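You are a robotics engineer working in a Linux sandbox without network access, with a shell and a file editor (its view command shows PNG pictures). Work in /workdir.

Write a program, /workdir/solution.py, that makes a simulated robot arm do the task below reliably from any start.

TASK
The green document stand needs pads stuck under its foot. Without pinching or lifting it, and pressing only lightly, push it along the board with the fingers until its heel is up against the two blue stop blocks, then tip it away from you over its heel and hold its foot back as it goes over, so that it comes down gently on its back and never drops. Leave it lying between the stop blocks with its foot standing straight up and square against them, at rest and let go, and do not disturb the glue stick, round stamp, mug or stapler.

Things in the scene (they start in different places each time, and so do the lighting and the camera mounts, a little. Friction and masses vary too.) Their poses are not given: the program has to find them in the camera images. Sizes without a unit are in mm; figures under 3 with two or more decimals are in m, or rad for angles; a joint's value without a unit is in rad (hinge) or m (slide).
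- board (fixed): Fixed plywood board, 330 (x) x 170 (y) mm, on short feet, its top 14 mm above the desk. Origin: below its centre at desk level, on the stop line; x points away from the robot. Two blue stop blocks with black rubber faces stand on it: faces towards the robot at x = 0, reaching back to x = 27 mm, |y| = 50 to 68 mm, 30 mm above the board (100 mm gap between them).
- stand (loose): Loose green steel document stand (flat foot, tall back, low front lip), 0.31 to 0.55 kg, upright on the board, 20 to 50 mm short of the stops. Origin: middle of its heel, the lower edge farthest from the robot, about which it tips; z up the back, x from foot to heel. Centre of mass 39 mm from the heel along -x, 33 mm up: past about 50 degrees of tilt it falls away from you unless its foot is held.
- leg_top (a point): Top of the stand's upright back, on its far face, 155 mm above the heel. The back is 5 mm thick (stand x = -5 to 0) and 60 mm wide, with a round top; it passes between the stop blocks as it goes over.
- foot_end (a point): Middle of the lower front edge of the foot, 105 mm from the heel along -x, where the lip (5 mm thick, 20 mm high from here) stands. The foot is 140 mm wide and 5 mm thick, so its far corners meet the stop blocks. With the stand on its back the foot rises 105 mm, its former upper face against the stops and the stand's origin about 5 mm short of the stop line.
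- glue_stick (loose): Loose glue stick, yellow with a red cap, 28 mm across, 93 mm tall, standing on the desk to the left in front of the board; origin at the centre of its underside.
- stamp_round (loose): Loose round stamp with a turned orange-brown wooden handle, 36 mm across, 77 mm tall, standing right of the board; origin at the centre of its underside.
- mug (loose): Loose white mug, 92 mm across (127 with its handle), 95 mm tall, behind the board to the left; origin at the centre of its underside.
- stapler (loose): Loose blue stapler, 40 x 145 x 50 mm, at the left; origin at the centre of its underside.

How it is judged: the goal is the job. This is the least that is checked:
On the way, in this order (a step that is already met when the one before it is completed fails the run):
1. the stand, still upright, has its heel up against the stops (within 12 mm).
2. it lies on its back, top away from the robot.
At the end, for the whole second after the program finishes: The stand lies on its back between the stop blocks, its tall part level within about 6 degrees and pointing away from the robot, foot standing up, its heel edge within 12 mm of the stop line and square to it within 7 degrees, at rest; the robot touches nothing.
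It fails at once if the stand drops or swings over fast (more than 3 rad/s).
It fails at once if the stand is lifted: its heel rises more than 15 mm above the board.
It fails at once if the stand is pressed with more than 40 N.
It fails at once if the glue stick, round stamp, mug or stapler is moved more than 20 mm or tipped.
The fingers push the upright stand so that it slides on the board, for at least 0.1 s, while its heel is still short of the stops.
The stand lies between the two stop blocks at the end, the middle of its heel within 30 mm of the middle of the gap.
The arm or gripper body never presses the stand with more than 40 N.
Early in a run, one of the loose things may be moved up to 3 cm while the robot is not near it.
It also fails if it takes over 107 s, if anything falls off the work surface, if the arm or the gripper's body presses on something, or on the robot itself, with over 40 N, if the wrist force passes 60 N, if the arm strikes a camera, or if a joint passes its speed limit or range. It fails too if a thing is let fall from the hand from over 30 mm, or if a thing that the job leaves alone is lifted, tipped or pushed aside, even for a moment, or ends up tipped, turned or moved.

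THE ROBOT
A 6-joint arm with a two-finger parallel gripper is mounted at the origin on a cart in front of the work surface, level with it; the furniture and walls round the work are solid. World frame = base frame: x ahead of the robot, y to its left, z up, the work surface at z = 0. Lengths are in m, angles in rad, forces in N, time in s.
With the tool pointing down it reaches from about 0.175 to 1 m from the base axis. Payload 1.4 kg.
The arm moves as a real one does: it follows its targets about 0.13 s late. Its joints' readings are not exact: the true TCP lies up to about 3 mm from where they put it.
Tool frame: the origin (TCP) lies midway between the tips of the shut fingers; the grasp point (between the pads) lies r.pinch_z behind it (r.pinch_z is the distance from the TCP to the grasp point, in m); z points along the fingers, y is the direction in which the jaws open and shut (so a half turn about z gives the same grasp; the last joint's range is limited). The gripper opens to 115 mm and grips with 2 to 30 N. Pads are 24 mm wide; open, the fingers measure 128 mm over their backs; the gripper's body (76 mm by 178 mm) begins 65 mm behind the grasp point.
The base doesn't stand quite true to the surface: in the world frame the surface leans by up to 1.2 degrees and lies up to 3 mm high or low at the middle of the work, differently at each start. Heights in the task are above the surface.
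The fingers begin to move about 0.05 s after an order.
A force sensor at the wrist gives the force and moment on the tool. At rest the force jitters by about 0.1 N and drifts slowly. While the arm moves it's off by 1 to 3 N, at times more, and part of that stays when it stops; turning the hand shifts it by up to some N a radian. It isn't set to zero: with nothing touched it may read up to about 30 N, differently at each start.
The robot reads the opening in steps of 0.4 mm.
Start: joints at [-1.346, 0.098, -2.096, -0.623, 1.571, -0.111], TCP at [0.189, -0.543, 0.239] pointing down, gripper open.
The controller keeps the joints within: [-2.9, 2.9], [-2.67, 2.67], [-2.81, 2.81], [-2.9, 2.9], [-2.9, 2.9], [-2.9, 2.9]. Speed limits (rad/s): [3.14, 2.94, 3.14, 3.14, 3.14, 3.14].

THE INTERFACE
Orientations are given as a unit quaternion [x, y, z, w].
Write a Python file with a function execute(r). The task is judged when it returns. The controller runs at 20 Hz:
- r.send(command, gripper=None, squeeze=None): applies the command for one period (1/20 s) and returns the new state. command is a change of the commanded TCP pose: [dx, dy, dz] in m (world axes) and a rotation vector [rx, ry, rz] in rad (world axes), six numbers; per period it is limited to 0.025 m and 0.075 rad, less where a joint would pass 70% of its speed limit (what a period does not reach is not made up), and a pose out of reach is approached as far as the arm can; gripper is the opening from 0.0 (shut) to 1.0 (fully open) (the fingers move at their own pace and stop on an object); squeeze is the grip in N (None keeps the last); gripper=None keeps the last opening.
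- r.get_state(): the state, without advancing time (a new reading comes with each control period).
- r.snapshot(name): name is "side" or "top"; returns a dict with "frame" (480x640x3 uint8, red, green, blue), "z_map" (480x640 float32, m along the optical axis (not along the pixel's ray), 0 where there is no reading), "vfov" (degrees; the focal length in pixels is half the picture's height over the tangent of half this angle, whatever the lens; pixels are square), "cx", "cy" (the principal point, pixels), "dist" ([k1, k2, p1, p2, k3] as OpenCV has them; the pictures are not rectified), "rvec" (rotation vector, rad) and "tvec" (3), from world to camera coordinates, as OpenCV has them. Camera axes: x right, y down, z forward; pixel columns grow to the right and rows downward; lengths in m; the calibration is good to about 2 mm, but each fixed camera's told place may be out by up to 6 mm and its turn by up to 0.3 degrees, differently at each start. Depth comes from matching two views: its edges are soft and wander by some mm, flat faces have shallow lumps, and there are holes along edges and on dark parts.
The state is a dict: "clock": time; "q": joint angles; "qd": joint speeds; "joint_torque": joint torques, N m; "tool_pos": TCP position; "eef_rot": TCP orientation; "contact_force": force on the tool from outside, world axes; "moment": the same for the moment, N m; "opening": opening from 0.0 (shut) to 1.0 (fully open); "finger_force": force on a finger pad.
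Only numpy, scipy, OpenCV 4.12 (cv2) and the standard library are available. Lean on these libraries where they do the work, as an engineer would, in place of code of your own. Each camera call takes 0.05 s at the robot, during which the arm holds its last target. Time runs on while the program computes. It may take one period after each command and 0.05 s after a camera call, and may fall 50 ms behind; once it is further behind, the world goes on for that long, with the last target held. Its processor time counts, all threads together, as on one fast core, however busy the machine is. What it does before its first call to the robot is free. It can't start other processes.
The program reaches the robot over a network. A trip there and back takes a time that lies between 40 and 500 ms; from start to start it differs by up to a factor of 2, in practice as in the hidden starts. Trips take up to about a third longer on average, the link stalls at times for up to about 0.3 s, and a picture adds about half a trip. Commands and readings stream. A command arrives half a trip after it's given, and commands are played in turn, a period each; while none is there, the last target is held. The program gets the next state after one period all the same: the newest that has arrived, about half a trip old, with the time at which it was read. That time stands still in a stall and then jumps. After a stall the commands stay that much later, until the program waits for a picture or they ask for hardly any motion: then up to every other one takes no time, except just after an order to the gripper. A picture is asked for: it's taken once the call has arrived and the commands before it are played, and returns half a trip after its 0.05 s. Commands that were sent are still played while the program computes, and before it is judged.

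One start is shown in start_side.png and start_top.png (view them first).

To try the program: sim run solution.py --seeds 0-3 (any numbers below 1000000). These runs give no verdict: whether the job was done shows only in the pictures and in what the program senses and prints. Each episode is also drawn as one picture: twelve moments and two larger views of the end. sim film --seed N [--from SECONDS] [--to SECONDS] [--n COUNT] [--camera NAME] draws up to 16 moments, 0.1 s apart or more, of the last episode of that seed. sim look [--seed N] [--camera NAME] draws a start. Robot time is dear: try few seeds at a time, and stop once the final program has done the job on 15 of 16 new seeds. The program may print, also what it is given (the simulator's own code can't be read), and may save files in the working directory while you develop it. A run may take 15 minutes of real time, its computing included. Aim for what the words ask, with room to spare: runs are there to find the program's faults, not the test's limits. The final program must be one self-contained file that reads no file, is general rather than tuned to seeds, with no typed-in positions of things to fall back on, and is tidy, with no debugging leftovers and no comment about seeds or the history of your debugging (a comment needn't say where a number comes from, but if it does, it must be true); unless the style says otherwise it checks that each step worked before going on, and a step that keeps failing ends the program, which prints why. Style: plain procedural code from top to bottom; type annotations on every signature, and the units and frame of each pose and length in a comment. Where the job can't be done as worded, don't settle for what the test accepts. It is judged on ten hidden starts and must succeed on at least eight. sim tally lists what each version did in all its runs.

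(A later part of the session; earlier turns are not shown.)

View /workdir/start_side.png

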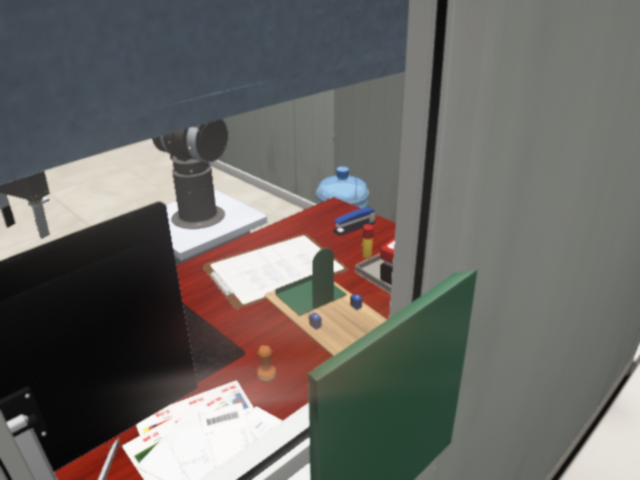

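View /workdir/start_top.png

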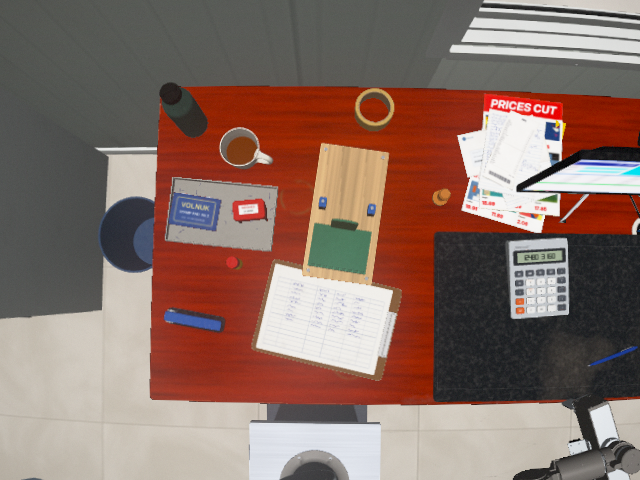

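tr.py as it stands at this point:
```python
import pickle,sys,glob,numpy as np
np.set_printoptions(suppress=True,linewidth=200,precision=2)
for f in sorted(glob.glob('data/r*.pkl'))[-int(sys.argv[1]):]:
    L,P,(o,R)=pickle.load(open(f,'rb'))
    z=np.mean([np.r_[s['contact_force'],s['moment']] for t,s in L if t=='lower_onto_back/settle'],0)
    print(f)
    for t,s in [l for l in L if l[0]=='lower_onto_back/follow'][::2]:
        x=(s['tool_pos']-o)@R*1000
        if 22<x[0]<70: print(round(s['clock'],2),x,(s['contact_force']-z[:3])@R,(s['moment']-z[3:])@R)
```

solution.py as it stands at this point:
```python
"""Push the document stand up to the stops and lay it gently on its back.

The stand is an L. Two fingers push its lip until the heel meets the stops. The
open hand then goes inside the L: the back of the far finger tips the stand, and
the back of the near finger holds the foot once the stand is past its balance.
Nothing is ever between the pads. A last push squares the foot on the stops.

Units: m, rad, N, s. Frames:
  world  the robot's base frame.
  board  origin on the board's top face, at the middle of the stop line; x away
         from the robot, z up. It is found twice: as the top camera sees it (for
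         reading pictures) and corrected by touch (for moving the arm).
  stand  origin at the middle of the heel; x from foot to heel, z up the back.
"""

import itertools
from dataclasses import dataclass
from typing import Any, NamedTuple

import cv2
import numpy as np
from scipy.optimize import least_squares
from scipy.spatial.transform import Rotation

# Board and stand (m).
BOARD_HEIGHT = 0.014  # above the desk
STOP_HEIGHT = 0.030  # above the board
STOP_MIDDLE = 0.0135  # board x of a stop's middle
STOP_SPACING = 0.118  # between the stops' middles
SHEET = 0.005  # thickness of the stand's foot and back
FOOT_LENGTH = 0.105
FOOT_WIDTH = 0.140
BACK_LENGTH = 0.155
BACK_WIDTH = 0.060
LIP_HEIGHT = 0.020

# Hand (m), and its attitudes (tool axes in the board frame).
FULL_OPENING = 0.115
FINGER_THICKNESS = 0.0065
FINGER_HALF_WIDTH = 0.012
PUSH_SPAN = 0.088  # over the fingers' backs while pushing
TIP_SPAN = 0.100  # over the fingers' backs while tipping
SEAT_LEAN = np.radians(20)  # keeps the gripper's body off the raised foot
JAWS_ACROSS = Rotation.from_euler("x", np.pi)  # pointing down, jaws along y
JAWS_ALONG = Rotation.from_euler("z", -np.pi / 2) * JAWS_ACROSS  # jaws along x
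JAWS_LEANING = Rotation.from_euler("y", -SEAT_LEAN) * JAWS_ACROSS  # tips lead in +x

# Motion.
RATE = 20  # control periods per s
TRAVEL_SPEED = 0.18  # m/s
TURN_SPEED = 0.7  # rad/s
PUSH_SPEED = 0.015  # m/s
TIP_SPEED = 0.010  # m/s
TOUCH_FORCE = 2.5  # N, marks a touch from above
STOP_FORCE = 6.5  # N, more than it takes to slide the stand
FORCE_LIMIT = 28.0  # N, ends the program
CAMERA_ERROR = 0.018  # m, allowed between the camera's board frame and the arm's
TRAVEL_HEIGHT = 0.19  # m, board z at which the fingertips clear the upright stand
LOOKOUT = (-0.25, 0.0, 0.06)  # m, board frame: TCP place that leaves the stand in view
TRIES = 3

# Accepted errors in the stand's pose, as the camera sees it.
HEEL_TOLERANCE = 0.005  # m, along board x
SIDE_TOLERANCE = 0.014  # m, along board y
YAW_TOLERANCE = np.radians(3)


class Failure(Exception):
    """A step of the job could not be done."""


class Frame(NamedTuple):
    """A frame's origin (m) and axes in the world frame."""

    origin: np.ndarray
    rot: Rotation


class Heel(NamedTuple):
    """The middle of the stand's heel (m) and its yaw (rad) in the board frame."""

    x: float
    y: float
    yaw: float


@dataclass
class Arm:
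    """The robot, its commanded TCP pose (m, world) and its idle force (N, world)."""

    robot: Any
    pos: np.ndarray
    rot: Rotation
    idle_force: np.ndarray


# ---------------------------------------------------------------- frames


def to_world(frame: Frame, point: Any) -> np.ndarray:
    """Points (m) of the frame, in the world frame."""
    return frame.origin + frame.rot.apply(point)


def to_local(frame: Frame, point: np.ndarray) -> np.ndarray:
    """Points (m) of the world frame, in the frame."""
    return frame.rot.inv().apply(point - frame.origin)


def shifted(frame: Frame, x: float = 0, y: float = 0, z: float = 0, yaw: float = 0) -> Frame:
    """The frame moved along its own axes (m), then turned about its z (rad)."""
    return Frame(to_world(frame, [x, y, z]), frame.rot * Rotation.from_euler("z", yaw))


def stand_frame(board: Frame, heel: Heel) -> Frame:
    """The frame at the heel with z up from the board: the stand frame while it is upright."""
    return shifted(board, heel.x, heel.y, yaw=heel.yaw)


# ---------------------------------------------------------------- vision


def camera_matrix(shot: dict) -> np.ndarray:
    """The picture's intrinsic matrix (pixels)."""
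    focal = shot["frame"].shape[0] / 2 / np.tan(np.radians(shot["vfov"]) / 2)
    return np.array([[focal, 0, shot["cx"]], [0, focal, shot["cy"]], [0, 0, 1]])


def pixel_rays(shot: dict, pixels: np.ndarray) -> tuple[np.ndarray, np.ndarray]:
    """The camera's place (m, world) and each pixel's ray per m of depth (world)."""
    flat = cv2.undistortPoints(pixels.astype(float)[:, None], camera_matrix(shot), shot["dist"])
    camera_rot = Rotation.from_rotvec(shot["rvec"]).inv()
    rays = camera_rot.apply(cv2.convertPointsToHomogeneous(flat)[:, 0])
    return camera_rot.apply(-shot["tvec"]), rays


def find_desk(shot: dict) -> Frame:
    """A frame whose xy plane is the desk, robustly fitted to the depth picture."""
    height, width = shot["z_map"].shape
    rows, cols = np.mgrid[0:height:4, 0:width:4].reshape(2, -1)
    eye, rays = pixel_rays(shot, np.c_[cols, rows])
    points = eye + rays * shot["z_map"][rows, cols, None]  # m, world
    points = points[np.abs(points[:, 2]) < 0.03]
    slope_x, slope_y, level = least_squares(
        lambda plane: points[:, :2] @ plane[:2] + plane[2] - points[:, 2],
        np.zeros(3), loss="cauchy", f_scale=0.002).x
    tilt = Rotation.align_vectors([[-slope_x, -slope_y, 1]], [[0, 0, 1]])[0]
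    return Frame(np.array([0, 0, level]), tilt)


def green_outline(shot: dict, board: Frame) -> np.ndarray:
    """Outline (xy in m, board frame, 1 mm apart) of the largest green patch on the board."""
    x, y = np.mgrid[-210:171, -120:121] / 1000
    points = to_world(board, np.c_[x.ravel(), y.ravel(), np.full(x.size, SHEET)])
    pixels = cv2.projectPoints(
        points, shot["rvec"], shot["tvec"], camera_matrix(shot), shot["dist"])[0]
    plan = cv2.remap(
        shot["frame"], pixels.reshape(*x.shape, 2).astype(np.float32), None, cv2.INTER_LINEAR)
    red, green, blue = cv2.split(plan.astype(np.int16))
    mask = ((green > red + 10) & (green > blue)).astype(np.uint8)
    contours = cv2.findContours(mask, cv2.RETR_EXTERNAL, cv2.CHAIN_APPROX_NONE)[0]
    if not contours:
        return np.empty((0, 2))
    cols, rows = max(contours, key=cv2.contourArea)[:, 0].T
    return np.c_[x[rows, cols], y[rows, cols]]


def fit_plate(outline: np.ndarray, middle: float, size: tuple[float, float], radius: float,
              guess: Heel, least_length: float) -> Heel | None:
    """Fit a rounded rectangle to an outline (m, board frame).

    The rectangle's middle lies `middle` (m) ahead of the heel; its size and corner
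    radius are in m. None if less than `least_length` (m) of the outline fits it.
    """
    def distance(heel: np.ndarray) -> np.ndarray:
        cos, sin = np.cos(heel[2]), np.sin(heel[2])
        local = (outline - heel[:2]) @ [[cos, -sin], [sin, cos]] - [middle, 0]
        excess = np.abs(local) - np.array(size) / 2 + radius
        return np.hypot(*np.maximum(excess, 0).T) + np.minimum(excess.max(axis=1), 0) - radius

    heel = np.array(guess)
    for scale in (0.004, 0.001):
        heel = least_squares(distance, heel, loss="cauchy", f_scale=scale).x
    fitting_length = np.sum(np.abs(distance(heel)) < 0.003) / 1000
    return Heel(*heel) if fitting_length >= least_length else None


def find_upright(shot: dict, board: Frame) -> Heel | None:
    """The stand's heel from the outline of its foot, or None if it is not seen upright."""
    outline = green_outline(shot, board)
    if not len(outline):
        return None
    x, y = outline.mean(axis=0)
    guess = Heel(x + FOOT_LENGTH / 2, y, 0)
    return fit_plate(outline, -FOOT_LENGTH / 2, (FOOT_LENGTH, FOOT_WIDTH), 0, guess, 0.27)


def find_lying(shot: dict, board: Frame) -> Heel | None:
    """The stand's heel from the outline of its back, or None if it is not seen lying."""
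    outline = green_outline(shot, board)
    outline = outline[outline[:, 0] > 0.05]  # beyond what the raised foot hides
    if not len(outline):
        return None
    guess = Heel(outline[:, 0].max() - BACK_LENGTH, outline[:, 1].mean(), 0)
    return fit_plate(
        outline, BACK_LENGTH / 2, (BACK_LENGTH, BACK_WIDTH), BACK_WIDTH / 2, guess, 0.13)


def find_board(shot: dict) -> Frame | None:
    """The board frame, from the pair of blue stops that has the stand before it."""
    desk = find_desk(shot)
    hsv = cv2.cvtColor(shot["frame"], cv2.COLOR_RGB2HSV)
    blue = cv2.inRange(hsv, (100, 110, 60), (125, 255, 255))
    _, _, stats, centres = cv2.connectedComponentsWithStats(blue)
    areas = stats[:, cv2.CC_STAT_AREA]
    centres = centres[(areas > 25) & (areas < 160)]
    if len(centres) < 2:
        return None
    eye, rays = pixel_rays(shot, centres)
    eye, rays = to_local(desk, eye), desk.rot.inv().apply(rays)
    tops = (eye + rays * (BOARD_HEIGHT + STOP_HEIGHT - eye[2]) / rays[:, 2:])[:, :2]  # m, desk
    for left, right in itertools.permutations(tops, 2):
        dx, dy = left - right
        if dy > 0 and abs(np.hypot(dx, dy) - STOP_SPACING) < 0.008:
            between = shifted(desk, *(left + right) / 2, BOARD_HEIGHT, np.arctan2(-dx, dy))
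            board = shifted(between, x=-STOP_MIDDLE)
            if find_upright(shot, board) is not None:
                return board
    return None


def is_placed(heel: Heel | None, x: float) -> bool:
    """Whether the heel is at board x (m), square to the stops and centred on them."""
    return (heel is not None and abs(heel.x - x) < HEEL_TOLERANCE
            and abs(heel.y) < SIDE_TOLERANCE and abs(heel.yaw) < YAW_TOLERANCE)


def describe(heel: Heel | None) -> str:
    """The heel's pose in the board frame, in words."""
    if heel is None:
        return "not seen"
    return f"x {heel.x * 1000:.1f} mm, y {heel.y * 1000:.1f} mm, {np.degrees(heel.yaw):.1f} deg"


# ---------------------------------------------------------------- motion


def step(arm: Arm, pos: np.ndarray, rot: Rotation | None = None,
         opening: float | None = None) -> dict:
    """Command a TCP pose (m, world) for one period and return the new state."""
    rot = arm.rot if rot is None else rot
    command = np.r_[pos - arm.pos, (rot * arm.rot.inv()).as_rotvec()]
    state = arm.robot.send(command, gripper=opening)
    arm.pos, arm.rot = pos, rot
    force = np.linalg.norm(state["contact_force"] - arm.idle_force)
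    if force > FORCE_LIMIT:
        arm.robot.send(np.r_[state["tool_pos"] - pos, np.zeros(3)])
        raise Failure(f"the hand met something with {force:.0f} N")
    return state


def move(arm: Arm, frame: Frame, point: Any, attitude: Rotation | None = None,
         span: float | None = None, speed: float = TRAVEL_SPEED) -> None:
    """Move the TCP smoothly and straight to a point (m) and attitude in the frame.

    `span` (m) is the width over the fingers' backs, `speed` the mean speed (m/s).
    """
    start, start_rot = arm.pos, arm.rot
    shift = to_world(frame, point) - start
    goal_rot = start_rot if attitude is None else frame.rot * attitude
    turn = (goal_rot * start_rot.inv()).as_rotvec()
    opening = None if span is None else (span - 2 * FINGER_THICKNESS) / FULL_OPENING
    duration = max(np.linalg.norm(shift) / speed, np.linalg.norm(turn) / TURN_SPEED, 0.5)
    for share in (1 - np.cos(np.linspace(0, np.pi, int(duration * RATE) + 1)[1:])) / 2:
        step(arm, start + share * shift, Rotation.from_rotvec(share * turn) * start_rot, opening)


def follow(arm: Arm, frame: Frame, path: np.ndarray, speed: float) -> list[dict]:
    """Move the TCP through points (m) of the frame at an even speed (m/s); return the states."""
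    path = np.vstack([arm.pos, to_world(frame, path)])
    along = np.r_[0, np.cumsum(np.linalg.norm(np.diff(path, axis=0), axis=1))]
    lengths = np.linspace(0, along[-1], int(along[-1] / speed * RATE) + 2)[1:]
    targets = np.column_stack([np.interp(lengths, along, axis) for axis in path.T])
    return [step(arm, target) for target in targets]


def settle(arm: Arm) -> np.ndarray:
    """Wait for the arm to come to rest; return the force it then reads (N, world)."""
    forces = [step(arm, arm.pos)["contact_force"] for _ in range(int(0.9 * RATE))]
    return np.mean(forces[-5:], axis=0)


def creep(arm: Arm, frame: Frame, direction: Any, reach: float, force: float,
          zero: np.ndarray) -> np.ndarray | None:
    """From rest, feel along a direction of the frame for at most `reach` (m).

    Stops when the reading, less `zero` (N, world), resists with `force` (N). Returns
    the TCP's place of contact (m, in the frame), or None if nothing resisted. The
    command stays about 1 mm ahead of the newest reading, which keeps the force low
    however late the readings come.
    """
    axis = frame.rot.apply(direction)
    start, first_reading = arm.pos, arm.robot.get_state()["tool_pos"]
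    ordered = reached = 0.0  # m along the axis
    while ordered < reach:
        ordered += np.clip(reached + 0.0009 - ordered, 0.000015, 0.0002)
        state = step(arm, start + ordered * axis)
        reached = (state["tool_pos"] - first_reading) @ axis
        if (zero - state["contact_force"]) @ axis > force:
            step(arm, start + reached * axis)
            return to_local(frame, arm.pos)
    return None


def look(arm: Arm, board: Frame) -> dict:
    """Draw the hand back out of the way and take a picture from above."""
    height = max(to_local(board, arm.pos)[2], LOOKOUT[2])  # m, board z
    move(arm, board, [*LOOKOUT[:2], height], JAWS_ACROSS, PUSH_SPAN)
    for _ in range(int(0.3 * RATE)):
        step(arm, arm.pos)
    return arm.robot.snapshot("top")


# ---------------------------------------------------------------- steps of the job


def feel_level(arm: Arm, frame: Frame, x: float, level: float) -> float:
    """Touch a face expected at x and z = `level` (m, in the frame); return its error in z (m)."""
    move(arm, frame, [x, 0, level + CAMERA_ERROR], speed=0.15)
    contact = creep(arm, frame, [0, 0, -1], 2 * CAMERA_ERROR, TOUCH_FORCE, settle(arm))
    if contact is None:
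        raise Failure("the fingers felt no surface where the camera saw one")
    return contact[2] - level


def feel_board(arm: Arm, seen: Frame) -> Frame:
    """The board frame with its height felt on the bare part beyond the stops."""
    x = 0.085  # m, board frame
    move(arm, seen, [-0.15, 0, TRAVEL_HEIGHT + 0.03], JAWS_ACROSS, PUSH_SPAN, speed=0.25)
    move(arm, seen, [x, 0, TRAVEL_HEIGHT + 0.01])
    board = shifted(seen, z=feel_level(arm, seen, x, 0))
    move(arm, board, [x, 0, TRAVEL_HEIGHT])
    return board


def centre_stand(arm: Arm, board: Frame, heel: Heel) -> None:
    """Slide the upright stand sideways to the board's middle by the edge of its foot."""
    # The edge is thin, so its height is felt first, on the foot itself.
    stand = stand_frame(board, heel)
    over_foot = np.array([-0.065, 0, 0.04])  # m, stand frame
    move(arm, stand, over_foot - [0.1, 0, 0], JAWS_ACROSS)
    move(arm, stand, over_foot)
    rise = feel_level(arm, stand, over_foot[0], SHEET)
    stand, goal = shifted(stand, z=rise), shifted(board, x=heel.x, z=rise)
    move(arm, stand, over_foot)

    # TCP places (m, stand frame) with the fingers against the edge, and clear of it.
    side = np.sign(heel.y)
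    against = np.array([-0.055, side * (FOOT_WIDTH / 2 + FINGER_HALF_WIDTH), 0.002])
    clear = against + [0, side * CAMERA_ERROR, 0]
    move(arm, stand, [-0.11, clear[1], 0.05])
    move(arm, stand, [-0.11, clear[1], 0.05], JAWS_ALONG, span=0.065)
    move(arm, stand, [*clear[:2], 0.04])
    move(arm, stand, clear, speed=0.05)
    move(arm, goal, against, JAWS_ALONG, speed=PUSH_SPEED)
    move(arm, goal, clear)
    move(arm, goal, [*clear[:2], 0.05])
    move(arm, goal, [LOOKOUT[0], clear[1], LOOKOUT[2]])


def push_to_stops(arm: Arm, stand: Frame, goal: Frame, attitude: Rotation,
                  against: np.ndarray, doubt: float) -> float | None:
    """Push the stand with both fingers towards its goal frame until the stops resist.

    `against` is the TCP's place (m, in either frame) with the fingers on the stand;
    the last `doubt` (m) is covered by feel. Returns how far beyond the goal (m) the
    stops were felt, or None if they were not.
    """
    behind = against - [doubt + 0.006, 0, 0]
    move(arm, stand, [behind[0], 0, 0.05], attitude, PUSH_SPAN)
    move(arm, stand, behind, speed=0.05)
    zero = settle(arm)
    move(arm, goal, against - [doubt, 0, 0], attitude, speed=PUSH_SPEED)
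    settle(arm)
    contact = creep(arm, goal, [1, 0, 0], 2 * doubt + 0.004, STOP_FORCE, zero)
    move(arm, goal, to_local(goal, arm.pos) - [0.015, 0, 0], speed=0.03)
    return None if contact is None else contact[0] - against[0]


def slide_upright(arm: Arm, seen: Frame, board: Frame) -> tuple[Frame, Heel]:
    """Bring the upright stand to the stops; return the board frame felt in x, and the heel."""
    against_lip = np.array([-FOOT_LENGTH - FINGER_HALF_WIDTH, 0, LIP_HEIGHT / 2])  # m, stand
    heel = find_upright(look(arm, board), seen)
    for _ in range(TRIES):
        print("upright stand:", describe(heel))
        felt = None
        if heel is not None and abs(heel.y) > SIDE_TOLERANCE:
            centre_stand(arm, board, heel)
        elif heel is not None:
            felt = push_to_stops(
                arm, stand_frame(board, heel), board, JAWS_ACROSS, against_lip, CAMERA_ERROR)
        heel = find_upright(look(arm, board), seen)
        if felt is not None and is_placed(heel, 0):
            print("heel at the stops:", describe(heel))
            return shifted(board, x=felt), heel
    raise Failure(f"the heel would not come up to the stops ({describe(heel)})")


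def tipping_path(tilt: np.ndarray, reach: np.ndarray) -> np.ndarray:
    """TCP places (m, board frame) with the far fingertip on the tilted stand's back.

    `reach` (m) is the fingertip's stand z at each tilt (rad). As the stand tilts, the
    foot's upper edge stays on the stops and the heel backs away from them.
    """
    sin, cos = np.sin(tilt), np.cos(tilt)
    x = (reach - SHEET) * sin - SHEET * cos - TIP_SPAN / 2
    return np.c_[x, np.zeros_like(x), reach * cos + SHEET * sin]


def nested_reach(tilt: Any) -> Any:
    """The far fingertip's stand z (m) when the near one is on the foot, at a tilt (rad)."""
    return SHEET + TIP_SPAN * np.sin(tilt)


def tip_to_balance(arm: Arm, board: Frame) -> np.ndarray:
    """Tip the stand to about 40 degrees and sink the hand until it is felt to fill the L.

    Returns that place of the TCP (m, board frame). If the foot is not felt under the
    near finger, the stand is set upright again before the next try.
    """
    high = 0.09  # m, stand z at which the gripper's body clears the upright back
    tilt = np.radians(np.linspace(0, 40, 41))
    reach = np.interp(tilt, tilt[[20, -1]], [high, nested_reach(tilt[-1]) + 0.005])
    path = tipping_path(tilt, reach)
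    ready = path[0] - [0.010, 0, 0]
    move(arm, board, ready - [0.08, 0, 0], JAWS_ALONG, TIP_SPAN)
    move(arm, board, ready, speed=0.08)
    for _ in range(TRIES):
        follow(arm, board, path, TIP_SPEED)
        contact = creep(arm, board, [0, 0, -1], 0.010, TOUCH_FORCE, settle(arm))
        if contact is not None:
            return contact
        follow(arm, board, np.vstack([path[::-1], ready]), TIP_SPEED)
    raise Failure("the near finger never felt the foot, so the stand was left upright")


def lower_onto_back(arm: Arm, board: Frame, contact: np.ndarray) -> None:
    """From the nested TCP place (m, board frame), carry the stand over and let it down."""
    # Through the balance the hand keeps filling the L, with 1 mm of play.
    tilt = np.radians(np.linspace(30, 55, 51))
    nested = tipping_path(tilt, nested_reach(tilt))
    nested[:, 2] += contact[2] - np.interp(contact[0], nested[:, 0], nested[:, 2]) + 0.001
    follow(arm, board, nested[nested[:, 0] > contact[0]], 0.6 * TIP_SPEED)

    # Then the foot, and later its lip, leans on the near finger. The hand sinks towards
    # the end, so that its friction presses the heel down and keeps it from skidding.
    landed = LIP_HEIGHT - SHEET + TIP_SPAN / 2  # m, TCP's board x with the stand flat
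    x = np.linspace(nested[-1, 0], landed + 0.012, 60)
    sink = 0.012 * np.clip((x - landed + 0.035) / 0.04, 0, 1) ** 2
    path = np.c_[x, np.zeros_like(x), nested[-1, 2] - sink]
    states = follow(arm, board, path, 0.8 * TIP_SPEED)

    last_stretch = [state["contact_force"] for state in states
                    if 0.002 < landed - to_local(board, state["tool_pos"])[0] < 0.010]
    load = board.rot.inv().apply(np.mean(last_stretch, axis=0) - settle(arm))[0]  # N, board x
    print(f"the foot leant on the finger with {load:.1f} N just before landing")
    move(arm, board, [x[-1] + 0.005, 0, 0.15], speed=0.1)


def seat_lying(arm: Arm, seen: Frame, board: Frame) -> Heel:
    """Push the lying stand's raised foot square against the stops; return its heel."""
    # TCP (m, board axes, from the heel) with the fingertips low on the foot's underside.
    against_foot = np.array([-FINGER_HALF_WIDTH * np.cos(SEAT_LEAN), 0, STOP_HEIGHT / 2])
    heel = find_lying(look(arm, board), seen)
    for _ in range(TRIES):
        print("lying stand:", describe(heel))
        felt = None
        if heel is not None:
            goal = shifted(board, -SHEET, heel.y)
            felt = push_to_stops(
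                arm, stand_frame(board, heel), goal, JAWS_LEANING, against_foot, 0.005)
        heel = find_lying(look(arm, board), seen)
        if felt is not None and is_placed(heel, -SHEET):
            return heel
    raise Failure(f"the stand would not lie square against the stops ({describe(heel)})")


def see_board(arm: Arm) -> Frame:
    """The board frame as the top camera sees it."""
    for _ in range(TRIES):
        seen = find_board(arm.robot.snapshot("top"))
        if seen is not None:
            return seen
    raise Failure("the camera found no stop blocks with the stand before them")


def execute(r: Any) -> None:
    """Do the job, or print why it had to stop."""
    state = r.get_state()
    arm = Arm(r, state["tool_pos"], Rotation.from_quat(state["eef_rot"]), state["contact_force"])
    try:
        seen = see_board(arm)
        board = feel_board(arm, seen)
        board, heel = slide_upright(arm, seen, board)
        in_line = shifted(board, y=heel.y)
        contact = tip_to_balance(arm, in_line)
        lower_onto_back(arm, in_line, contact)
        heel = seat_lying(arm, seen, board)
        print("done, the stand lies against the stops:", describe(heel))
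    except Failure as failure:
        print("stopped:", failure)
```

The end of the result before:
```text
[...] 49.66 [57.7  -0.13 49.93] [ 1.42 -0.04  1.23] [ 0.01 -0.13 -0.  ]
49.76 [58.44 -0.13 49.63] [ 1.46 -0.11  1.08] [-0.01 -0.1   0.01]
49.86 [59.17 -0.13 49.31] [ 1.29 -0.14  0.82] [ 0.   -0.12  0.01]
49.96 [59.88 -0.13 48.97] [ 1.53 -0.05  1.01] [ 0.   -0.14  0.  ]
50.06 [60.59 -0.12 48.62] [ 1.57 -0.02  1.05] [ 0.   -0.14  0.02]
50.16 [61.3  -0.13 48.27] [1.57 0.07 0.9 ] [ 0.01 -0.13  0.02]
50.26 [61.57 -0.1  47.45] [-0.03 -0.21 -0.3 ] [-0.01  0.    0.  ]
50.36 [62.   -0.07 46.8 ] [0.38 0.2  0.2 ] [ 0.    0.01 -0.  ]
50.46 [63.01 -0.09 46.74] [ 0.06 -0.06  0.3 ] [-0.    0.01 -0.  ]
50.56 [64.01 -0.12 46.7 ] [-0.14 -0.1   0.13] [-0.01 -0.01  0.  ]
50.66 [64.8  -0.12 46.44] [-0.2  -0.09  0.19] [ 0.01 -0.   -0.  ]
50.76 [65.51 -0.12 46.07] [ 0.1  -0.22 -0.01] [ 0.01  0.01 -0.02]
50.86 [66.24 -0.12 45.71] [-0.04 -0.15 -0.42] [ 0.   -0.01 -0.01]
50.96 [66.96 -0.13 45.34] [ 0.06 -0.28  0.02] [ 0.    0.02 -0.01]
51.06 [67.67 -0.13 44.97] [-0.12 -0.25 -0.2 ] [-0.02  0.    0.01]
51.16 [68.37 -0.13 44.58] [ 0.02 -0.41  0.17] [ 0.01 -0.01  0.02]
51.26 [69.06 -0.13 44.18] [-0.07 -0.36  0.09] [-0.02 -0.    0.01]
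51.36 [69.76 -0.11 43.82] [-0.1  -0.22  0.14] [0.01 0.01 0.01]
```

```bash
cd /workdir; python3 tr.py 8 | awk '/pkl/{print} !/pkl/{gsub(/\[/,""); if ($2>58) print}' | head -60
cat > m.py <<'E'
import numpy as np
# board friction needed to hold the heel, against tilt, finger lean and finger friction
for lean in (0,15,20,25):
  for muf in (0.75,1.0,1.2):
    k=np.tan(np.radians(lean+2.5)+np.arctan(muf));a=100 if lean==0 else 105;o=[]
    for t in np.radians([80,84,87,90]):
        T=33*np.sin(t)-39*np.cos(t);X=-a*np.cos(t)+20*np.sin(t);Z=a*np.sin(t)+20*np.cos(t);F=T/(Z-k*X);o.append(F/(1+k*F))
    print(lean,muf,np.round(o,3),'force/mg at 90: %.1f'%(F*np.hypot(1,k)))
E
python3 m.py
```

```text
data/r1799220810054.pkl
51.61 58.41 -0.74 50.28]  1.15 -0.06  1.86]  0.02 -0.07 -0.01]
51.71 59.15 -0.74 49.97]  1.15 -0.08  1.56]  0.01 -0.1   0.01]
51.8 59.81 -0.74 49.67] 1.13 0.17 1.61]  0.02 -0.09  0.  ]
51.91 60.6  -0.74 49.31]  1.11 -0.33  1.59]  0.01 -0.1  -0.  ]
52.0 61.26 -0.74 49.01]  1.45 -0.19  1.52]  0.01 -0.08 -0.  ]
52.11 62.05 -0.75 48.65]  1.53 -0.35  1.85]  0.01 -0.09 -0.02]
52.2 62.69 -0.74 48.31]  1.65 -0.04  1.66] -0.01 -0.09 -0.01]
52.31 63.47 -0.74 47.94] 1.81 0.02 1.81]  0.01 -0.08 -0.02]
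52.4 64.15 -0.75 47.64]  1.6  -0.24  1.68]  0.   -0.07 -0.01]
52.5 64.86 -0.75 47.28]  1.51 -0.11  1.58]  0.01 -0.1  -0.  ]
52.61 65.62 -0.75 46.87]  1.32 -0.03  1.71]  0.02 -0.1  -0.  ]
52.71 66.32 -0.75 46.49] 1.36 0.14 1.79]  0.01 -0.08  0.  ]
52.81 67.02 -0.75 46.1 ] 1.44 0.34 1.73]  0.01 -0.09 -0.01]
52.9 67.66 -0.75 45.75]  1.51 -0.05  2.02]  0.01 -0.07 -0.02]
53.01 68.06 -0.72 44.96]  0.26 -0.12 -0.09] -0.    0.01  0.  ]
53.11 68.32 -0.67 44.03] 0.14 0.05 0.24] 0.01 0.   0.01]
53.21 69.23 -0.7  43.82] 0.02 0.17 0.19]  0.01  0.01 -0.  ]
data/r1799220817145.pkl
52.08 58.74 -0.13 49.62]  1.58 -0.17  1.58] -0.   -0.15  0.  ]
52.17 59.4  -0.12 49.32]  1.29 -0.16  1.69]  0.02 -0.13  0.01]
52.27 60.12 -0.13 48.99]  1.31 -0.14  1.81]  0.01 -0.14 -0.01]
52.37 60.8  -0.13 48.7 ]  1.54 -0.14  1.6 ]  0.   -0.13 -0.01]
52.48 61.65 -0.13 48.31]  1.9  -0.21  1.77]  0.   -0.15  0.  ]
52.58 62.29 -0.13 47.98]  1.93 -0.44  1.82]  0.03 -0.15 -0.01]
52.67 62.99 -0.13 47.61]  1.89 -0.51  1.85]  0.01 -0.15 -0.02]
52.77 63.73 -0.13 47.27]  1.69 -0.29  1.77]  0.02 -0.15  0.  ]
52.88 64.47 -0.13 46.95]  1.54 -0.04  1.76]  0.01 -0.17 -0.  ]
52.98 65.17 -0.13 46.58] 1.67 0.12 1.96]  0.01 -0.15 -0.01]
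53.08 65.87 -0.13 46.19] 1.63 0.22 2.16]  0.02 -0.15 -0.01]
53.18 66.62 -0.13 45.76]  1.67 -0.22  2.01] -0.   -0.17  0.  ]
53.27 67.25 -0.13 45.41]  1.84 -0.39  1.91]  0.02 -0.16  0.01]
53.38 68.   -0.13 44.98]  1.82 -0.07  2.08]  0.02 -0.14  0.  ]
53.48 68.62 -0.13 44.59]  1.79 -0.42  2.04]  0.   -0.15 -0.  ]
53.58 68.66 -0.09 43.53]  0.33 -0.25  0.65]  0.01 -0.01 -0.  ]
53.67 69.07 -0.06 42.81] 0.13 0.05 0.27]  0.01  0.   -0.  ]
data/r1799220822967.pkl
54.31 58.3 -0.1 48.7] 1.12 0.53 0.86]  0.02 -0.11 -0.02]
54.41 59.04 -0.1  48.39] 1.33 0.52 1.18]  0.01 -0.13 -0.  ]
54.51 59.76 -0.1  48.06] 1.42 0.28 1.26] -0.   -0.09 -0.  ]
54.61 60.49 -0.1  47.73] 1.51 0.02 1.19]  0.01 -0.11  0.  ]
54.7 61.17 -0.1  47.45]  1.63 -0.16  1.5 ]  0.01 -0.13 -0.01]
54.81 61.95 -0.1  47.07] 1.54 0.11 1.26]  0.02 -0.11 -0.01]
54.9 62.58 -0.1  46.74] 1.42 0.02 1.12] -0.   -0.1  -0.02]
55.01 63.36 -0.1  46.35] 1.52 0.15 0.91] -0.01 -0.1  -0.  ]
55.1 64.04 -0.1  46.05]  1.51 -0.01  1.18]  0.01 -0.09  0.  ]
55.21 64.81 -0.1  45.66] 1.45 0.43 1.34] -0.01 -0.1  -0.02]
55.31 65.51 -0.1  45.28] 1.52 0.34 1.41]  0.02 -0.12  0.01]
55.41 66.21 -0.1  44.9 ]  1.75 -0.12  1.45]  0.01 -0.11 -0.01]
55.51 66.9 -0.1 44.5] 1.44 0.14 1.46]  0.02 -0.12 -0.01]
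55.61 67.59 -0.1  44.11] 1.76 0.12 1.53]  0.01 -0.12 -0.  ]
55.71 67.79 -0.08 43.25] 0.66 0.13 0.02] -0.02 -0.01  0.02]
55.81 68.13 -0.06 42.44]  0.22  0.44 -0.26]  0.01 -0.01  0.  ]
55.91 69.11 -0.07 42.31]  0.23  0.03 -0.48]  0.01  0.03 -0.01]
data/r1799220824047.pkl
54.11 58.24 -0.76 50.56]  1.76 -0.34  1.85] -0.   -0.14 -0.01]
54.21 59.   -0.75 50.27]  1.81 -0.13  1.58] -0.   -0.15 -0.02]
54.31 59.73 -0.74 49.96]  1.84 -0.42  1.67]  0.02 -0.13 -0.03]
54.4 60.4  -0.73 49.66]  1.79 -0.56  1.72]  0.02 -0.15 -0.01]
54.51 61.18 -0.75 49.3 ]  1.93 -0.02  1.77]  0.03 -0.13 -0.04]
0 0.75 [0.212 0.245 0.271 0.298] force/mg at 90: 0.5
0 1.0 [0.202 0.234 0.261 0.289] force/mg at 90: 0.6
0 1.2 [0.194 0.227 0.253 0.282] force/mg at 90: 0.7
15 0.75 [0.183 0.214 0.24  0.268] force/mg at 90: 0.7
15 1.0 [0.168 0.199 0.225 0.254] force/mg at 90: 1.1
15 1.2 [0.155 0.186 0.212 0.241] force/mg at 90: 1.5
20 0.75 [0.174 0.205 0.231 0.26 ] force/mg at 90: 0.9
20 1.0 [0.155 0.186 0.212 0.242] force/mg at 90: 1.5
20 1.2 [0.139 0.169 0.195 0.225] force/mg at 90: 2.7
25 0.75 [0.163 0.194 0.221 0.25 ] force/mg at 90: 1.2
25 1.0 [0.14  0.17  0.196 0.226] force/mg at 90: 2.6
25 1.2 [0.118 0.146 0.171 0.2  ] force/mg at 90: 11.6
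```

```bash
cd /workdir; cp solution.py sol_v7.py; python3 - <<'E'
s=open('solution.py').read()
a=s.index('def tipping_path');b=s.index('def nested_reach')
s=s[:a]+'''def tilted(tilt: np.ndarray, x: float, z: float | np.ndarray) -> np.ndarray:
    """Places (m, board frame) of the stand's point x, z (m, stand frame) at each tilt (rad).

    As the stand tilts, the foot's upper edge stays on the stops and the heel backs away.
    """
    sin, cos = np.sin(tilt), np.cos(tilt)
    return np.c_[x * cos + (z - SHEET) * sin, np.zeros_like(tilt), z * cos - x * sin]


def tipping_path(tilt: np.ndarray, reach: np.ndarray) -> np.ndarray:
    """TCP places (m, board frame) with the far fingertip on the back at stand z = `reach` (m)."""
    return tilted(tilt, -SHEET, reach) - [TIP_SPAN / 2, 0, 0]


'''+s[b:]
a=s.index('def lower_onto_back');b=s.index('def seat_lying')
s=s[:a]+'''def pass_balance(arm: Arm, board: Frame, contact: np.ndarray) -> None:
    """From the nested TCP place (m, board frame), carry the stand over its balance.

    The hand keeps filling the L with 1 mm of play, so the stand cannot gather speed.
    """
    tilt = np.radians(np.linspace(30, 55, 51))
    nested = tipping_path(tilt, nested_reach(tilt))
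    nested[:, 2] += contact[2] - np.interp(contact[0], nested[:, 0], nested[:, 2]) + 0.001
    follow(arm, board, nested[nested[:, 0] > contact[0]], 0.6 * TIP_SPEED)


def lower_onto_back(arm: Arm, board: Frame) -> None:
    """Let the stand down with its lip against the back of the near finger.

    The finger leans over the lip and keeps sliding down past it. Both press the heel
    onto the board, which would otherwise let it skid towards the robot.
    """
    degrees = np.arange(66.0, 93.0)
    overlap = np.interp(degrees, [66, 92], [0.046, 0.063])  # m, from the lip to the fingertip
    along_finger = np.array([np.sin(LEAN + FINGER_TAPER), 0, -np.cos(LEAN + FINGER_TAPER)])
    along_jaws = np.array([np.cos(LEAN), 0, np.sin(LEAN)])
    lip = tilted(np.radians(degrees), -FOOT_LENGTH, LIP_HEIGHT)
    path = lip + np.outer(overlap, along_finger) + TIP_SPAN / 2 * along_jaws  # m, board frame
    move(arm, board, path[0], LEANING * JAWS_ALONG, speed=0.8 * TIP_SPEED)
    states = follow(arm, board, path[1:], 0.8 * TIP_SPEED)
    move(arm, board, path[-1] + 0.010 * along_jaws, speed=TIP_SPEED)

    start, end = np.interp([85, 89], degrees, path[:, 0])  # m, TCP's board x
    forces = [state["contact_force"] for state in states
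              if start < to_local(board, state["tool_pos"])[0] < end]
    load = np.linalg.norm(np.mean(forces, axis=0) - settle(arm))
    print(f"the foot leant on the finger with {load:.1f} N just before landing")
    move(arm, board, [path[-1, 0] + 0.015, 0, 0.16], speed=0.1)


'''+s[b:]
s=s.replace('''        lower_onto_back(arm, in_line, contact)
''','''        pass_balance(arm, in_line, contact)
        lower_onto_back(arm, in_line)
''')
s=s.replace('''SEAT_LEAN = np.radians(20)  # keeps the gripper's body off the raised foot
''','''LEAN = np.radians(20)  # of the hand, while lowering the stand and while seating it
''').replace('''JAWS_LEANING = Rotation.from_euler("y", -SEAT_LEAN) * JAWS_ACROSS  # tips lead in +x''','''LEANING = Rotation.from_euler("y", -LEAN)  # makes the fingertips lead in +x''').replace('SEAT_LEAN','LEAN')
s=s.replace('''FINGER_HALF_WIDTH = 0.012
''','''FINGER_HALF_WIDTH = 0.012
FINGER_TAPER = np.radians(2.5)  # slope of a finger's back
''')
s=s.replace('''            felt = push_to_stops(
                arm, stand_frame(board, heel), goal, JAWS_LEANING, against_foot, 0.005)''','''            felt = push_to_stops(
                arm, stand_frame(board, heel), goal, LEANING * JAWS_ACROSS, against_foot, 0.005)''')
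s=s.replace('''low on the foot's underside.
''','''low on the foot's underside.
    # The hand leans so that the gripper's body stays off the raised foot.
''')
open('solution.py','w').write(s)
E
cat solution.py wrap.py > dev.py; for s in 104 102 11; do sim run dev.py --seeds $s | grep -v drawn; done; cat > tr.py <<'E'
import pickle,sys,glob,numpy as np
np.set_printoptions(suppress=True,linewidth=200,precision=1)
for f in sorted(glob.glob('data/r*.pkl'))[-int(sys.argv[1]):]:
    L,P,(o,R)=pickle.load(open(f,'rb'))
    z=np.mean([s['contact_force'] for t,s in L if t=='lower_onto_back/settle'],0)
    print(f);S=[l for l in L if l[0].startswith(('lower_onto_back','pass_b'))][:-40]
    for i in range(0,len(S)-6,6):
        t,s=S[i+3];print(t[-10:],round(s['clock'],1),(s['tool_pos']-o)@R*1000,(np.mean([q['contact_force'] for _,q in S[i:i+6]],0)-z)@R,round(s['opening'],3))
E
python3 tr.py 3
```

```text
seed 104: ran (76.25 s, 0.35 s of it while the program computed)
  peaks (forces smoothed over 0.04 s; joint_speed as a share of its limit): {'wrist_N': 14.43, 'joint_speed': 0.36}
  printed:
    upright stand: x -37.9 mm, y 3.3 mm, -0.8 deg
    heel at the stops: x 1.6 mm, y 3.6 mm, 0.3 deg
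    the foot leant on the finger with 4.8 N just before landing
    lying stand: x -5.5 mm, y 3.4 mm, 0.1 deg
    done, the stand lies against the stops: x -5.5 mm, y 3.4 mm, 0.1 deg
    first look x -37.9 mm, y 3.3 mm, -0.8 deg [ 0.6666 -0.0557  0.008 ] [ 0.6726 -0.053   0.0096]
1 run
seed 102: ran (71.37 s, 0.41 s of it while the program computed)
  peaks (forces smoothed over 0.04 s; joint_speed as a share of its limit): {'wrist_N': 13.96, 'joint_speed': 0.39}
  printed:
    upright stand: x -30.1 mm, y -0.9 mm, 1.1 deg
    heel at the stops: x 0.9 mm, y -0.3 mm, 0.5 deg
    the foot leant on the finger with 4.8 N just before landing
    lying stand: x -7.1 mm, y -0.1 mm, 0.3 deg
    done, the stand lies against the stops: x -7.0 mm, y -0.4 mm, 0.4 deg
    first look x -30.1 mm, y -0.9 mm, 1.1 deg [ 0.6532 -0.0653  0.0141] [ 0.6456 -0.0649  0.0092]
1 run
seed 11: ran (77.64 s, 0.46 s of it while the program computed)
  peaks (forces smoothed over 0.04 s; joint_speed as a share of its limit): {'wrist_N': 14.22, 'joint_speed': 0.4}
  printed:
    upright stand: x -44.1 mm, y 5.8 mm, -3.3 deg
    heel at the stops: x 1.8 mm, y 6.5 mm, 0.1 deg
    the foot leant on the finger with 5.4 N just before landing
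    lying stand: x -5.8 mm, y 6.7 mm, -0.2 deg
    done, the stand lies against the stops: x -5.8 mm, y 6.8 mm, -0.2 deg
    first look x -44.1 mm, y 5.7 mm, -3.3 deg [ 0.6364 -0.0801  0.0108] [ 0.6444 -0.075   0.0109]
1 run
data/r1799221915054.pkl
nce/follow 44.5 [-8.6 -0.7 57.2] [-1.3  0.2  4.9] 0.757
nce/follow 44.8 [-9.  -0.7 57.3] [0.5 0.1 2.4] 0.757
nce/follow 45.1 [-7.3 -0.7 58.5] [-0.7  0.1 -0.1] 0.757
nce/follow 45.4 [-5.  -0.8 58.8] [-0.8  0.2 -0.1] 0.757
nce/follow 45.7 [-3.1 -0.9 58.8] [-0.8  0.1  0. ] 0.757
nce/follow 46.0 [-1.3 -0.7 58.8] [-0.6 -0.   0.1] 0.757
nce/follow 46.3 [ 0.5 -0.7 58.7] [-0.5 -0.1 -0. ] 0.757
nce/follow 46.6 [ 2.3 -0.8 58.5] [-0.5 -0.1 -0.2] 0.757
nce/follow 46.9 [ 4.1 -0.8 58.3] [-0.3  0.1 -0. ] 0.757
nce/follow 47.2 [ 5.8 -0.8 58. ] [-0.4  0.  -0.2] 0.757
nce/follow 47.5 [ 7.6 -0.8 57.7] [-0.4 -0.1 -0.2] 0.757
nce/follow 47.8 [ 9.3 -0.8 57.3] [-0.1  0.1  0. ] 0.757
nce/follow 48.1 [11.  -0.8 56.8] [-0.3  0.1  0.1] 0.757
nce/follow 48.4 [12.7 -0.8 56.3] [-0.2  0.1  0.3] 0.757
_back/move 48.7 [14.4 -0.8 55.8] [0.1 0.1 0.2] 0.757
_back/move 49.0 [15.4 -0.8 56.3] [0.  0.2 0.2] 0.757
_back/move 49.3 [15.5 -0.7 56.5] [-0.  -0.1  0.6] 0.757
_back/move 49.6 [16.8 -0.6 57.9] [ 0.  -0.2  0.4] 0.757
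_back/move 49.9 [18.8 -0.5 60.6] [ 0.3 -0.5 -0.1] 0.757
_back/move 50.2 [21.  -0.3 63.6] [ 0.2  0.  -0.5] 0.757
_back/move 50.5 [23.5 -0.6 66.2] [0.  0.3 0.5] 0.757
_back/move 50.8 [25.9 -0.7 68.6] [0.5 0.3 0.4] 0.757
_back/move 51.1 [28.3 -0.7 71.3] [0.3 0.2 0.1] 0.757
_back/move 51.4 [30.6 -0.8 73.9] [0.4 0.4 0.3] 0.757
_back/move 51.7 [32.6 -0.8 76.2] [0.3 0.3 0.1] 0.757
_back/move 52.0 [34.2 -0.8 78. ] [0.3 0.3 0.1] 0.757
_back/move 52.3 [35.3 -0.8 79.2] [0.3 0.5 0.4] 0.757
ack/follow 52.6 [35.8 -0.8 79.9] [0.4 0.4 0.8] 0.757
ack/follow 52.9 [36.9 -0.8 79.7] [0.3 0.2 1. ] 0.757
ack/follow 53.2 [39.7 -0.9 79.5] [0.1 0.1 1.2] 0.757
ack/follow 53.5 [42.1 -0.9 79.3] [0.2 0.2 0.9] 0.757
ack/follow 53.8 [44.5 -1.  78.9] [0.5 0.  1.1] 0.757
ack/follow 54.1 [46.8 -1.1 78.5] [0.4 0.2 1.4] 0.757
ack/follow 54.4 [49.2 -1.  78.1] [ 0.9 -0.3  1.5] 0.757
ack/follow 54.7 [51.5 -0.8 77.7] [ 0.6 -0.2  1.6] 0.757
ack/follow 55.0 [53.9 -0.7 77.2] [ 0.5 -0.1  1.5] 0.757
ack/follow 55.3 [56.2 -0.7 76.7] [ 0.5 -0.3  1.6] 0.757
ack/follow 55.6 [58.5 -0.7 76.1] [ 0.6 -0.2  2. ] 0.757
ack/follow 55.9 [60.9 -0.8 75.5] [ 0.7 -0.2  2.2] 0.757
ack/follow 56.2 [63.1 -0.8 74.8] [ 1.  -0.1  2.1] 0.757
ack/follow 56.5 [65.5 -0.8 74.2] [0.8 0.  2.4] 0.757
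ack/follow 56.8 [67.8 -0.8 73.5] [ 1.2 -0.2  2.8] 0.757
ack/follow 57.1 [70.  -0.8 72.8] [ 1.1 -0.1  2.9] 0.757
ack/follow 57.4 [72.3 -0.8 72. ] [ 1.3 -0.3  3.1] 0.757
ack/follow 57.7 [74.6 -0.8 71.2] [ 1.6 -0.2  3.7] 0.757
ack/follow 58.0 [76.8 -0.8 70.4] [ 1.6 -0.3  3.9] 0.757
ack/follow 58.3 [79.1 -0.8 69.5] [ 1.8 -0.1  4.2] 0.757
ack/follow 58.6 [81.3 -0.8 68.7] [1.9 0.  4.9] 0.757
ack/follow 58.9 [83.8 -0.8 68.1] [2.3 0.1 5.5] 0.757
ack/follow 59.2 [85.6 -0.8 66.6] [2.  0.3 4.5] 0.757
ack/follow 59.5 [86.8 -0.7 64.1] [0.2 0.  0.9] 0.757
_back/move 59.8 [89.5 -0.7 64. ] [-0.3  0.1 -0. ] 0.757
_back/move 60.1 [91.6 -0.8 65. ] [-0.3  0.2 -0. ] 0.757
data/r1799222034848.pkl
nce/follow 39.8 [-8.9 -0.1 57.1] [-1.8  0.6  5.4] 0.757
nce/follow 40.2 [-9.2 -0.1 57.4] [-0.1  0.2  1.8] 0.757
nce/follow 40.5 [-7.6 -0.1 58.6] [-0.6  0.1  0.1] 0.757
nce/follow 40.8 [-5.5 -0.1 59.2] [-0.5  0.2  0. ] 0.757
nce/follow 41.1 [-3.8 -0.1 58.8] [-0.4  0.2  0. ] 0.757
nce/follow 41.4 [-2.  -0.1 58.7] [-0.4 -0.  -0. ] 0.757
nce/follow 41.7 [-0.2 -0.1 58.7] [-0.3 -0.3 -0.2] 0.757
nce/follow 42.0 [ 1.6 -0.1 58.5] [-0.2  0.1 -0.1] 0.757
nce/follow 42.3 [ 3.3 -0.1 58.3] [ 0.1 -0.2  0. ] 0.757
nce/follow 42.6 [ 5.1 -0.1 58. ] [-0.1 -0.1 -0.2] 0.757
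nce/follow 42.9 [ 6.8 -0.1 57.7] [-0.2 -0.2 -0.3] 0.757
nce/follow 43.2 [ 8.6 -0.1 57.3] [ 0.   0.  -0.2] 0.757
nce/follow 43.5 [10.3 -0.1 56.9] [0.2 0.1 0.1] 0.757
nce/follow 43.8 [12.  -0.1 56.4] [0.2 0.1 0.1] 0.757
_back/move 44.1 [13.7 -0.1 55.9] [0.2 0.  0.3] 0.757
_back/move 44.4 [15.  -0.1 56.2] [0.3 0.1 0.3] 0.757
_back/move 44.7 [15.3  0.1 56.7] [ 0.2 -0.3  0. ] 0.757
_back/move 45.0 [16.7  0.4 58.3] [ 0.1 -0.2  0.4] 0.757
_back/move 45.3 [18.5  0.1 60.4] [0.4 0.3 0.5] 0.757
_back/move 45.6 [20.5 -0.1 62.5] [0.3 0.4 0.1] 0.757
_back/move 45.9 [23.  -0.1 65.1] [ 0.5  0.2 -0.4] 0.757
_back/move 46.2 [25.6 -0.1 68. ] [ 0.5  0.2 -0.5] 0.757
_back/move 46.5 [28.1 -0.1 70.8] [ 0.6  0.2 -0.6] 0.757
_back/move 46.8 [30.4 -0.1 73.4] [ 0.7  0.1 -0.2] 0.757
_back/move 47.1 [32.4 -0.1 75.6] [0.5 0.3 0.1] 0.757
_back/move 47.4 [34.  -0.1 77.4] [0.6 0.2 0.7] 0.757
_back/move 47.7 [35.1 -0.1 78.5] [0.6 0.1 0.7] 0.757
ack/follow 48.0 [35.6 -0.1 79.1] [ 0.8 -0.1  0.7] 0.757
ack/follow 48.3 [37.4 -0.3 78.9] [0.9 0.5 0.7] 0.757
ack/follow 48.6 [40.  -0.6 78.7] [0.7 0.3 0.9] 0.757
ack/follow 48.9 [42.4 -0.4 78.4] [ 0.5 -0.2  0.8] 0.757
ack/follow 49.2 [44.7 -0.1 78.1] [ 0.8 -0.1  1.1] 0.757
ack/follow 49.5 [47.1 -0.1 77.7] [0.7 0.  1. ] 0.757
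ack/follow 49.8 [49.5 -0.1 77.3] [0.7 0.  1. ] 0.757
ack/follow 50.1 [51.8 -0.1 76.8] [0.7 0.1 1.2] 0.757
ack/follow 50.4 [54.1 -0.1 76.3] [0.9 0.3 1.7] 0.757
ack/follow 50.7 [56.5 -0.1 75.8] [0.8 0.1 1.8] 0.757
ack/follow 51.0 [58.8 -0.1 75.2] [ 1.  -0.   1.7] 0.757
ack/follow 51.3 [61.1 -0.1 74.6] [ 0.9 -0.1  2.2] 0.757
ack/follow 51.6 [63.4 -0.1 73.9] [1.  0.  2.1] 0.757
ack/follow 51.9 [65.7 -0.1 73.3] [ 1.1 -0.1  2.3] 0.757
ack/follow 52.2 [68.  -0.1 72.6] [1.3 0.1 2.8] 0.757
ack/follow 52.5 [70.3 -0.1 71.8] [1.1 0.3 3. ] 0.757
ack/follow 52.8 [72.6 -0.1 71. ] [1.3 0.2 3. ] 0.757
ack/follow 53.1 [74.8 -0.1 70.2] [1.7 0.3 3.4] 0.757
ack/follow 53.4 [77.1 -0.1 69.4] [1.7 0.2 4.1] 0.757
ack/follow 53.7 [79.3 -0.1 68.5] [1.8 0.2 4.5] 0.757
ack/follow 54.0 [81.5 -0.1 67.6] [ 1.8 -0.1  4.6] 0.757
ack/follow 54.3 [84.  -0.1 67.1] [2.2 0.1 5.7] 0.757
ack/follow 54.6 [86.1 -0.1 66. ] [2.2 0.3 4.9] 0.757
ack/follow 54.9 [87.2 -0.1 63.4] [0.8 0.1 1.6] 0.757
_back/move 55.2 [89.4 -0.1 62.9] [-0.2  0.1 -0.4] 0.757
_back/move 55.5 [92.3 -0.1 64.6] [-0.  -0.  -0.2] 0.757
data/r1799222179182.pkl
nce/follow 45.7 [-8.9 -0.  56.1] [-1.2 -0.5  4.9] 0.757
nce/follow 46.0 [-9.  -0.  56.4] [ 0.4 -0.3  1.1] 0.757
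nce/follow 46.3 [-7.2 -0.1 57.6] [-0.1 -0.4 -0.4] 0.757
nce/follow 46.6 [-5.  -0.1 58. ] [ 0.  -0.1 -0.3] 0.757
nce/follow 46.9 [-3.2 -0.2 57.8] [-0.1 -0.2 -0.2] 0.757
nce/follow 47.2 [-1.4 -0.2 57.7] [-0.  -0.2 -0.2] 0.757
nce/follow 47.5 [ 0.3 -0.3 57.6] [-0.3 -0.2 -0.1] 0.757
nce/follow 47.8 [ 2.1 -0.3 57.5] [ 0.1 -0.  -0.2] 0.757
nce/follow 48.1 [ 3.9 -0.2 57.2] [ 0.2  0.  -0.5] 0.757
nce/follow 48.4 [ 5.6 -0.1 57. ] [ 0.2 -0.  -0.1] 0.757
nce/follow 48.7 [ 7.4 -0.1 56.6] [ 0.2 -0.1 -0.1] 0.757
nce/follow 49.0 [ 9.1 -0.1 56.2] [ 0.3 -0.1 -0. ] 0.757
nce/follow 49.3 [10.9 -0.1 55.8] [0.3 0.  0. ] 0.757
nce/follow 49.6 [12.5 -0.1 55.3] [ 0.3 -0.   0.1] 0.757
_back/move 49.9 [14.2 -0.1 54.7] [ 0.1 -0.1  0.1] 0.757
_back/move 50.2 [15.2 -0.1 55.3] [ 0.5 -0.1  0.2] 0.757
_back/move 50.5 [15.4 -0.1 55.9] [ 0.6 -0.2  0.3] 0.757
_back/move 50.8 [16.9 -0.  57.7] [ 0.4 -0.4  0.2] 0.757
_back/move 51.1 [18.7  0.1 59.7] [ 0.5 -0.3  0.4] 0.757
_back/move 51.4 [20.7  0.2 61.9] [ 0.5 -0.3 -0.2] 0.757
_back/move 51.7 [23.1  0.2 64.6] [ 0.5 -0.  -0.6] 0.757
_back/move 52.0 [25.7 -0.  67.5] [ 0.6  0.3 -0.8] 0.757
_back/move 52.3 [28.2 -0.1 70.3] [ 0.9  0.3 -0.7] 0.757
_back/move 52.6 [30.4 -0.1 72.9] [ 0.8  0.3 -1.1] 0.757
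_back/move 52.9 [32.4 -0.1 75.1] [ 0.8 -0.  -0.5] 0.757
_back/move 53.2 [34.  -0.1 76.9] [ 0.8  0.1 -0.5] 0.757
_back/move 53.5 [35.1 -0.1 78.2] [ 0.4  0.  -0. ] 0.757
ack/follow 53.8 [35.6 -0.1 78.7] [0.5 0.4 0. ] 0.757
ack/follow 54.1 [36.8 -0.1 78.7] [0.5 0.  0.6] 0.757
ack/follow 54.4 [39.5 -0.2 78.4] [0.6 0.1 0.6] 0.757
ack/follow 54.7 [41.9 -0.3 78.1] [ 0.7 -0.2  0.9] 0.757
ack/follow 55.0 [44.3 -0.3 77.8] [ 0.6 -0.1  0.7] 0.757
ack/follow 55.3 [46.7 -0.4 77.4] [0.6 0.1 0.9] 0.757
ack/follow 55.6 [48.9 -0.4 77. ] [ 0.8 -0.2  1.1] 0.757
ack/follow 55.9 [51.3 -0.2 76.5] [ 1.  -0.2  1.1] 0.757
ack/follow 56.2 [53.7 -0.1 76. ] [ 0.9 -0.2  1.4] 0.757
ack/follow 56.5 [56.  -0.1 75.5] [ 0.9 -0.1  1.4] 0.757
ack/follow 56.8 [58.4 -0.1 74.9] [ 1.  -0.1  2. ] 0.757
ack/follow 57.1 [60.7 -0.1 74.3] [ 0.9 -0.3  2.1] 0.757
ack/follow 57.4 [62.9 -0.1 73.6] [ 1.  -0.   1.7] 0.757
ack/follow 57.7 [65.3 -0.1 73.1] [1.  0.1 2. ] 0.757
ack/follow 58.0 [67.6 -0.1 72.4] [1.4 0.2 2.4] 0.757
ack/follow 58.3 [69.9 -0.1 71.6] [1.4 0.2 2.8] 0.757
ack/follow 58.6 [72.2 -0.1 70.8] [ 1.7 -0.1  3.2] 0.757
ack/follow 58.9 [74.4 -0.1 70.1] [ 1.7 -0.3  3.6] 0.757
ack/follow 59.2 [76.7 -0.1 69.2] [ 1.7 -0.2  4.3] 0.757
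ack/follow 59.5 [78.9 -0.1 68.4] [ 1.9 -0.1  4.7] 0.757
ack/follow 59.8 [81.4 -0.1 67.9] [ 2.2 -0.1  5.7] 0.757
ack/follow 60.1 [83.9 -0.1 67.3] [ 2.6 -0.   6.6] 0.757
ack/follow 60.4 [85.6 -0.1 65.7] [2.1 0.1 4.8] 0.757
ack/follow 60.7 [86.7 -0.1 63.1] [0.8 0.1 1.1] 0.757
_back/move 61.0 [89.2 -0.1 62.7] [ 0.3  0.1 -0.3] 0.757
_back/move 61.3 [91.7 -0.1 63.9] [ 0.2 -0.1 -0.1] 0.757
```

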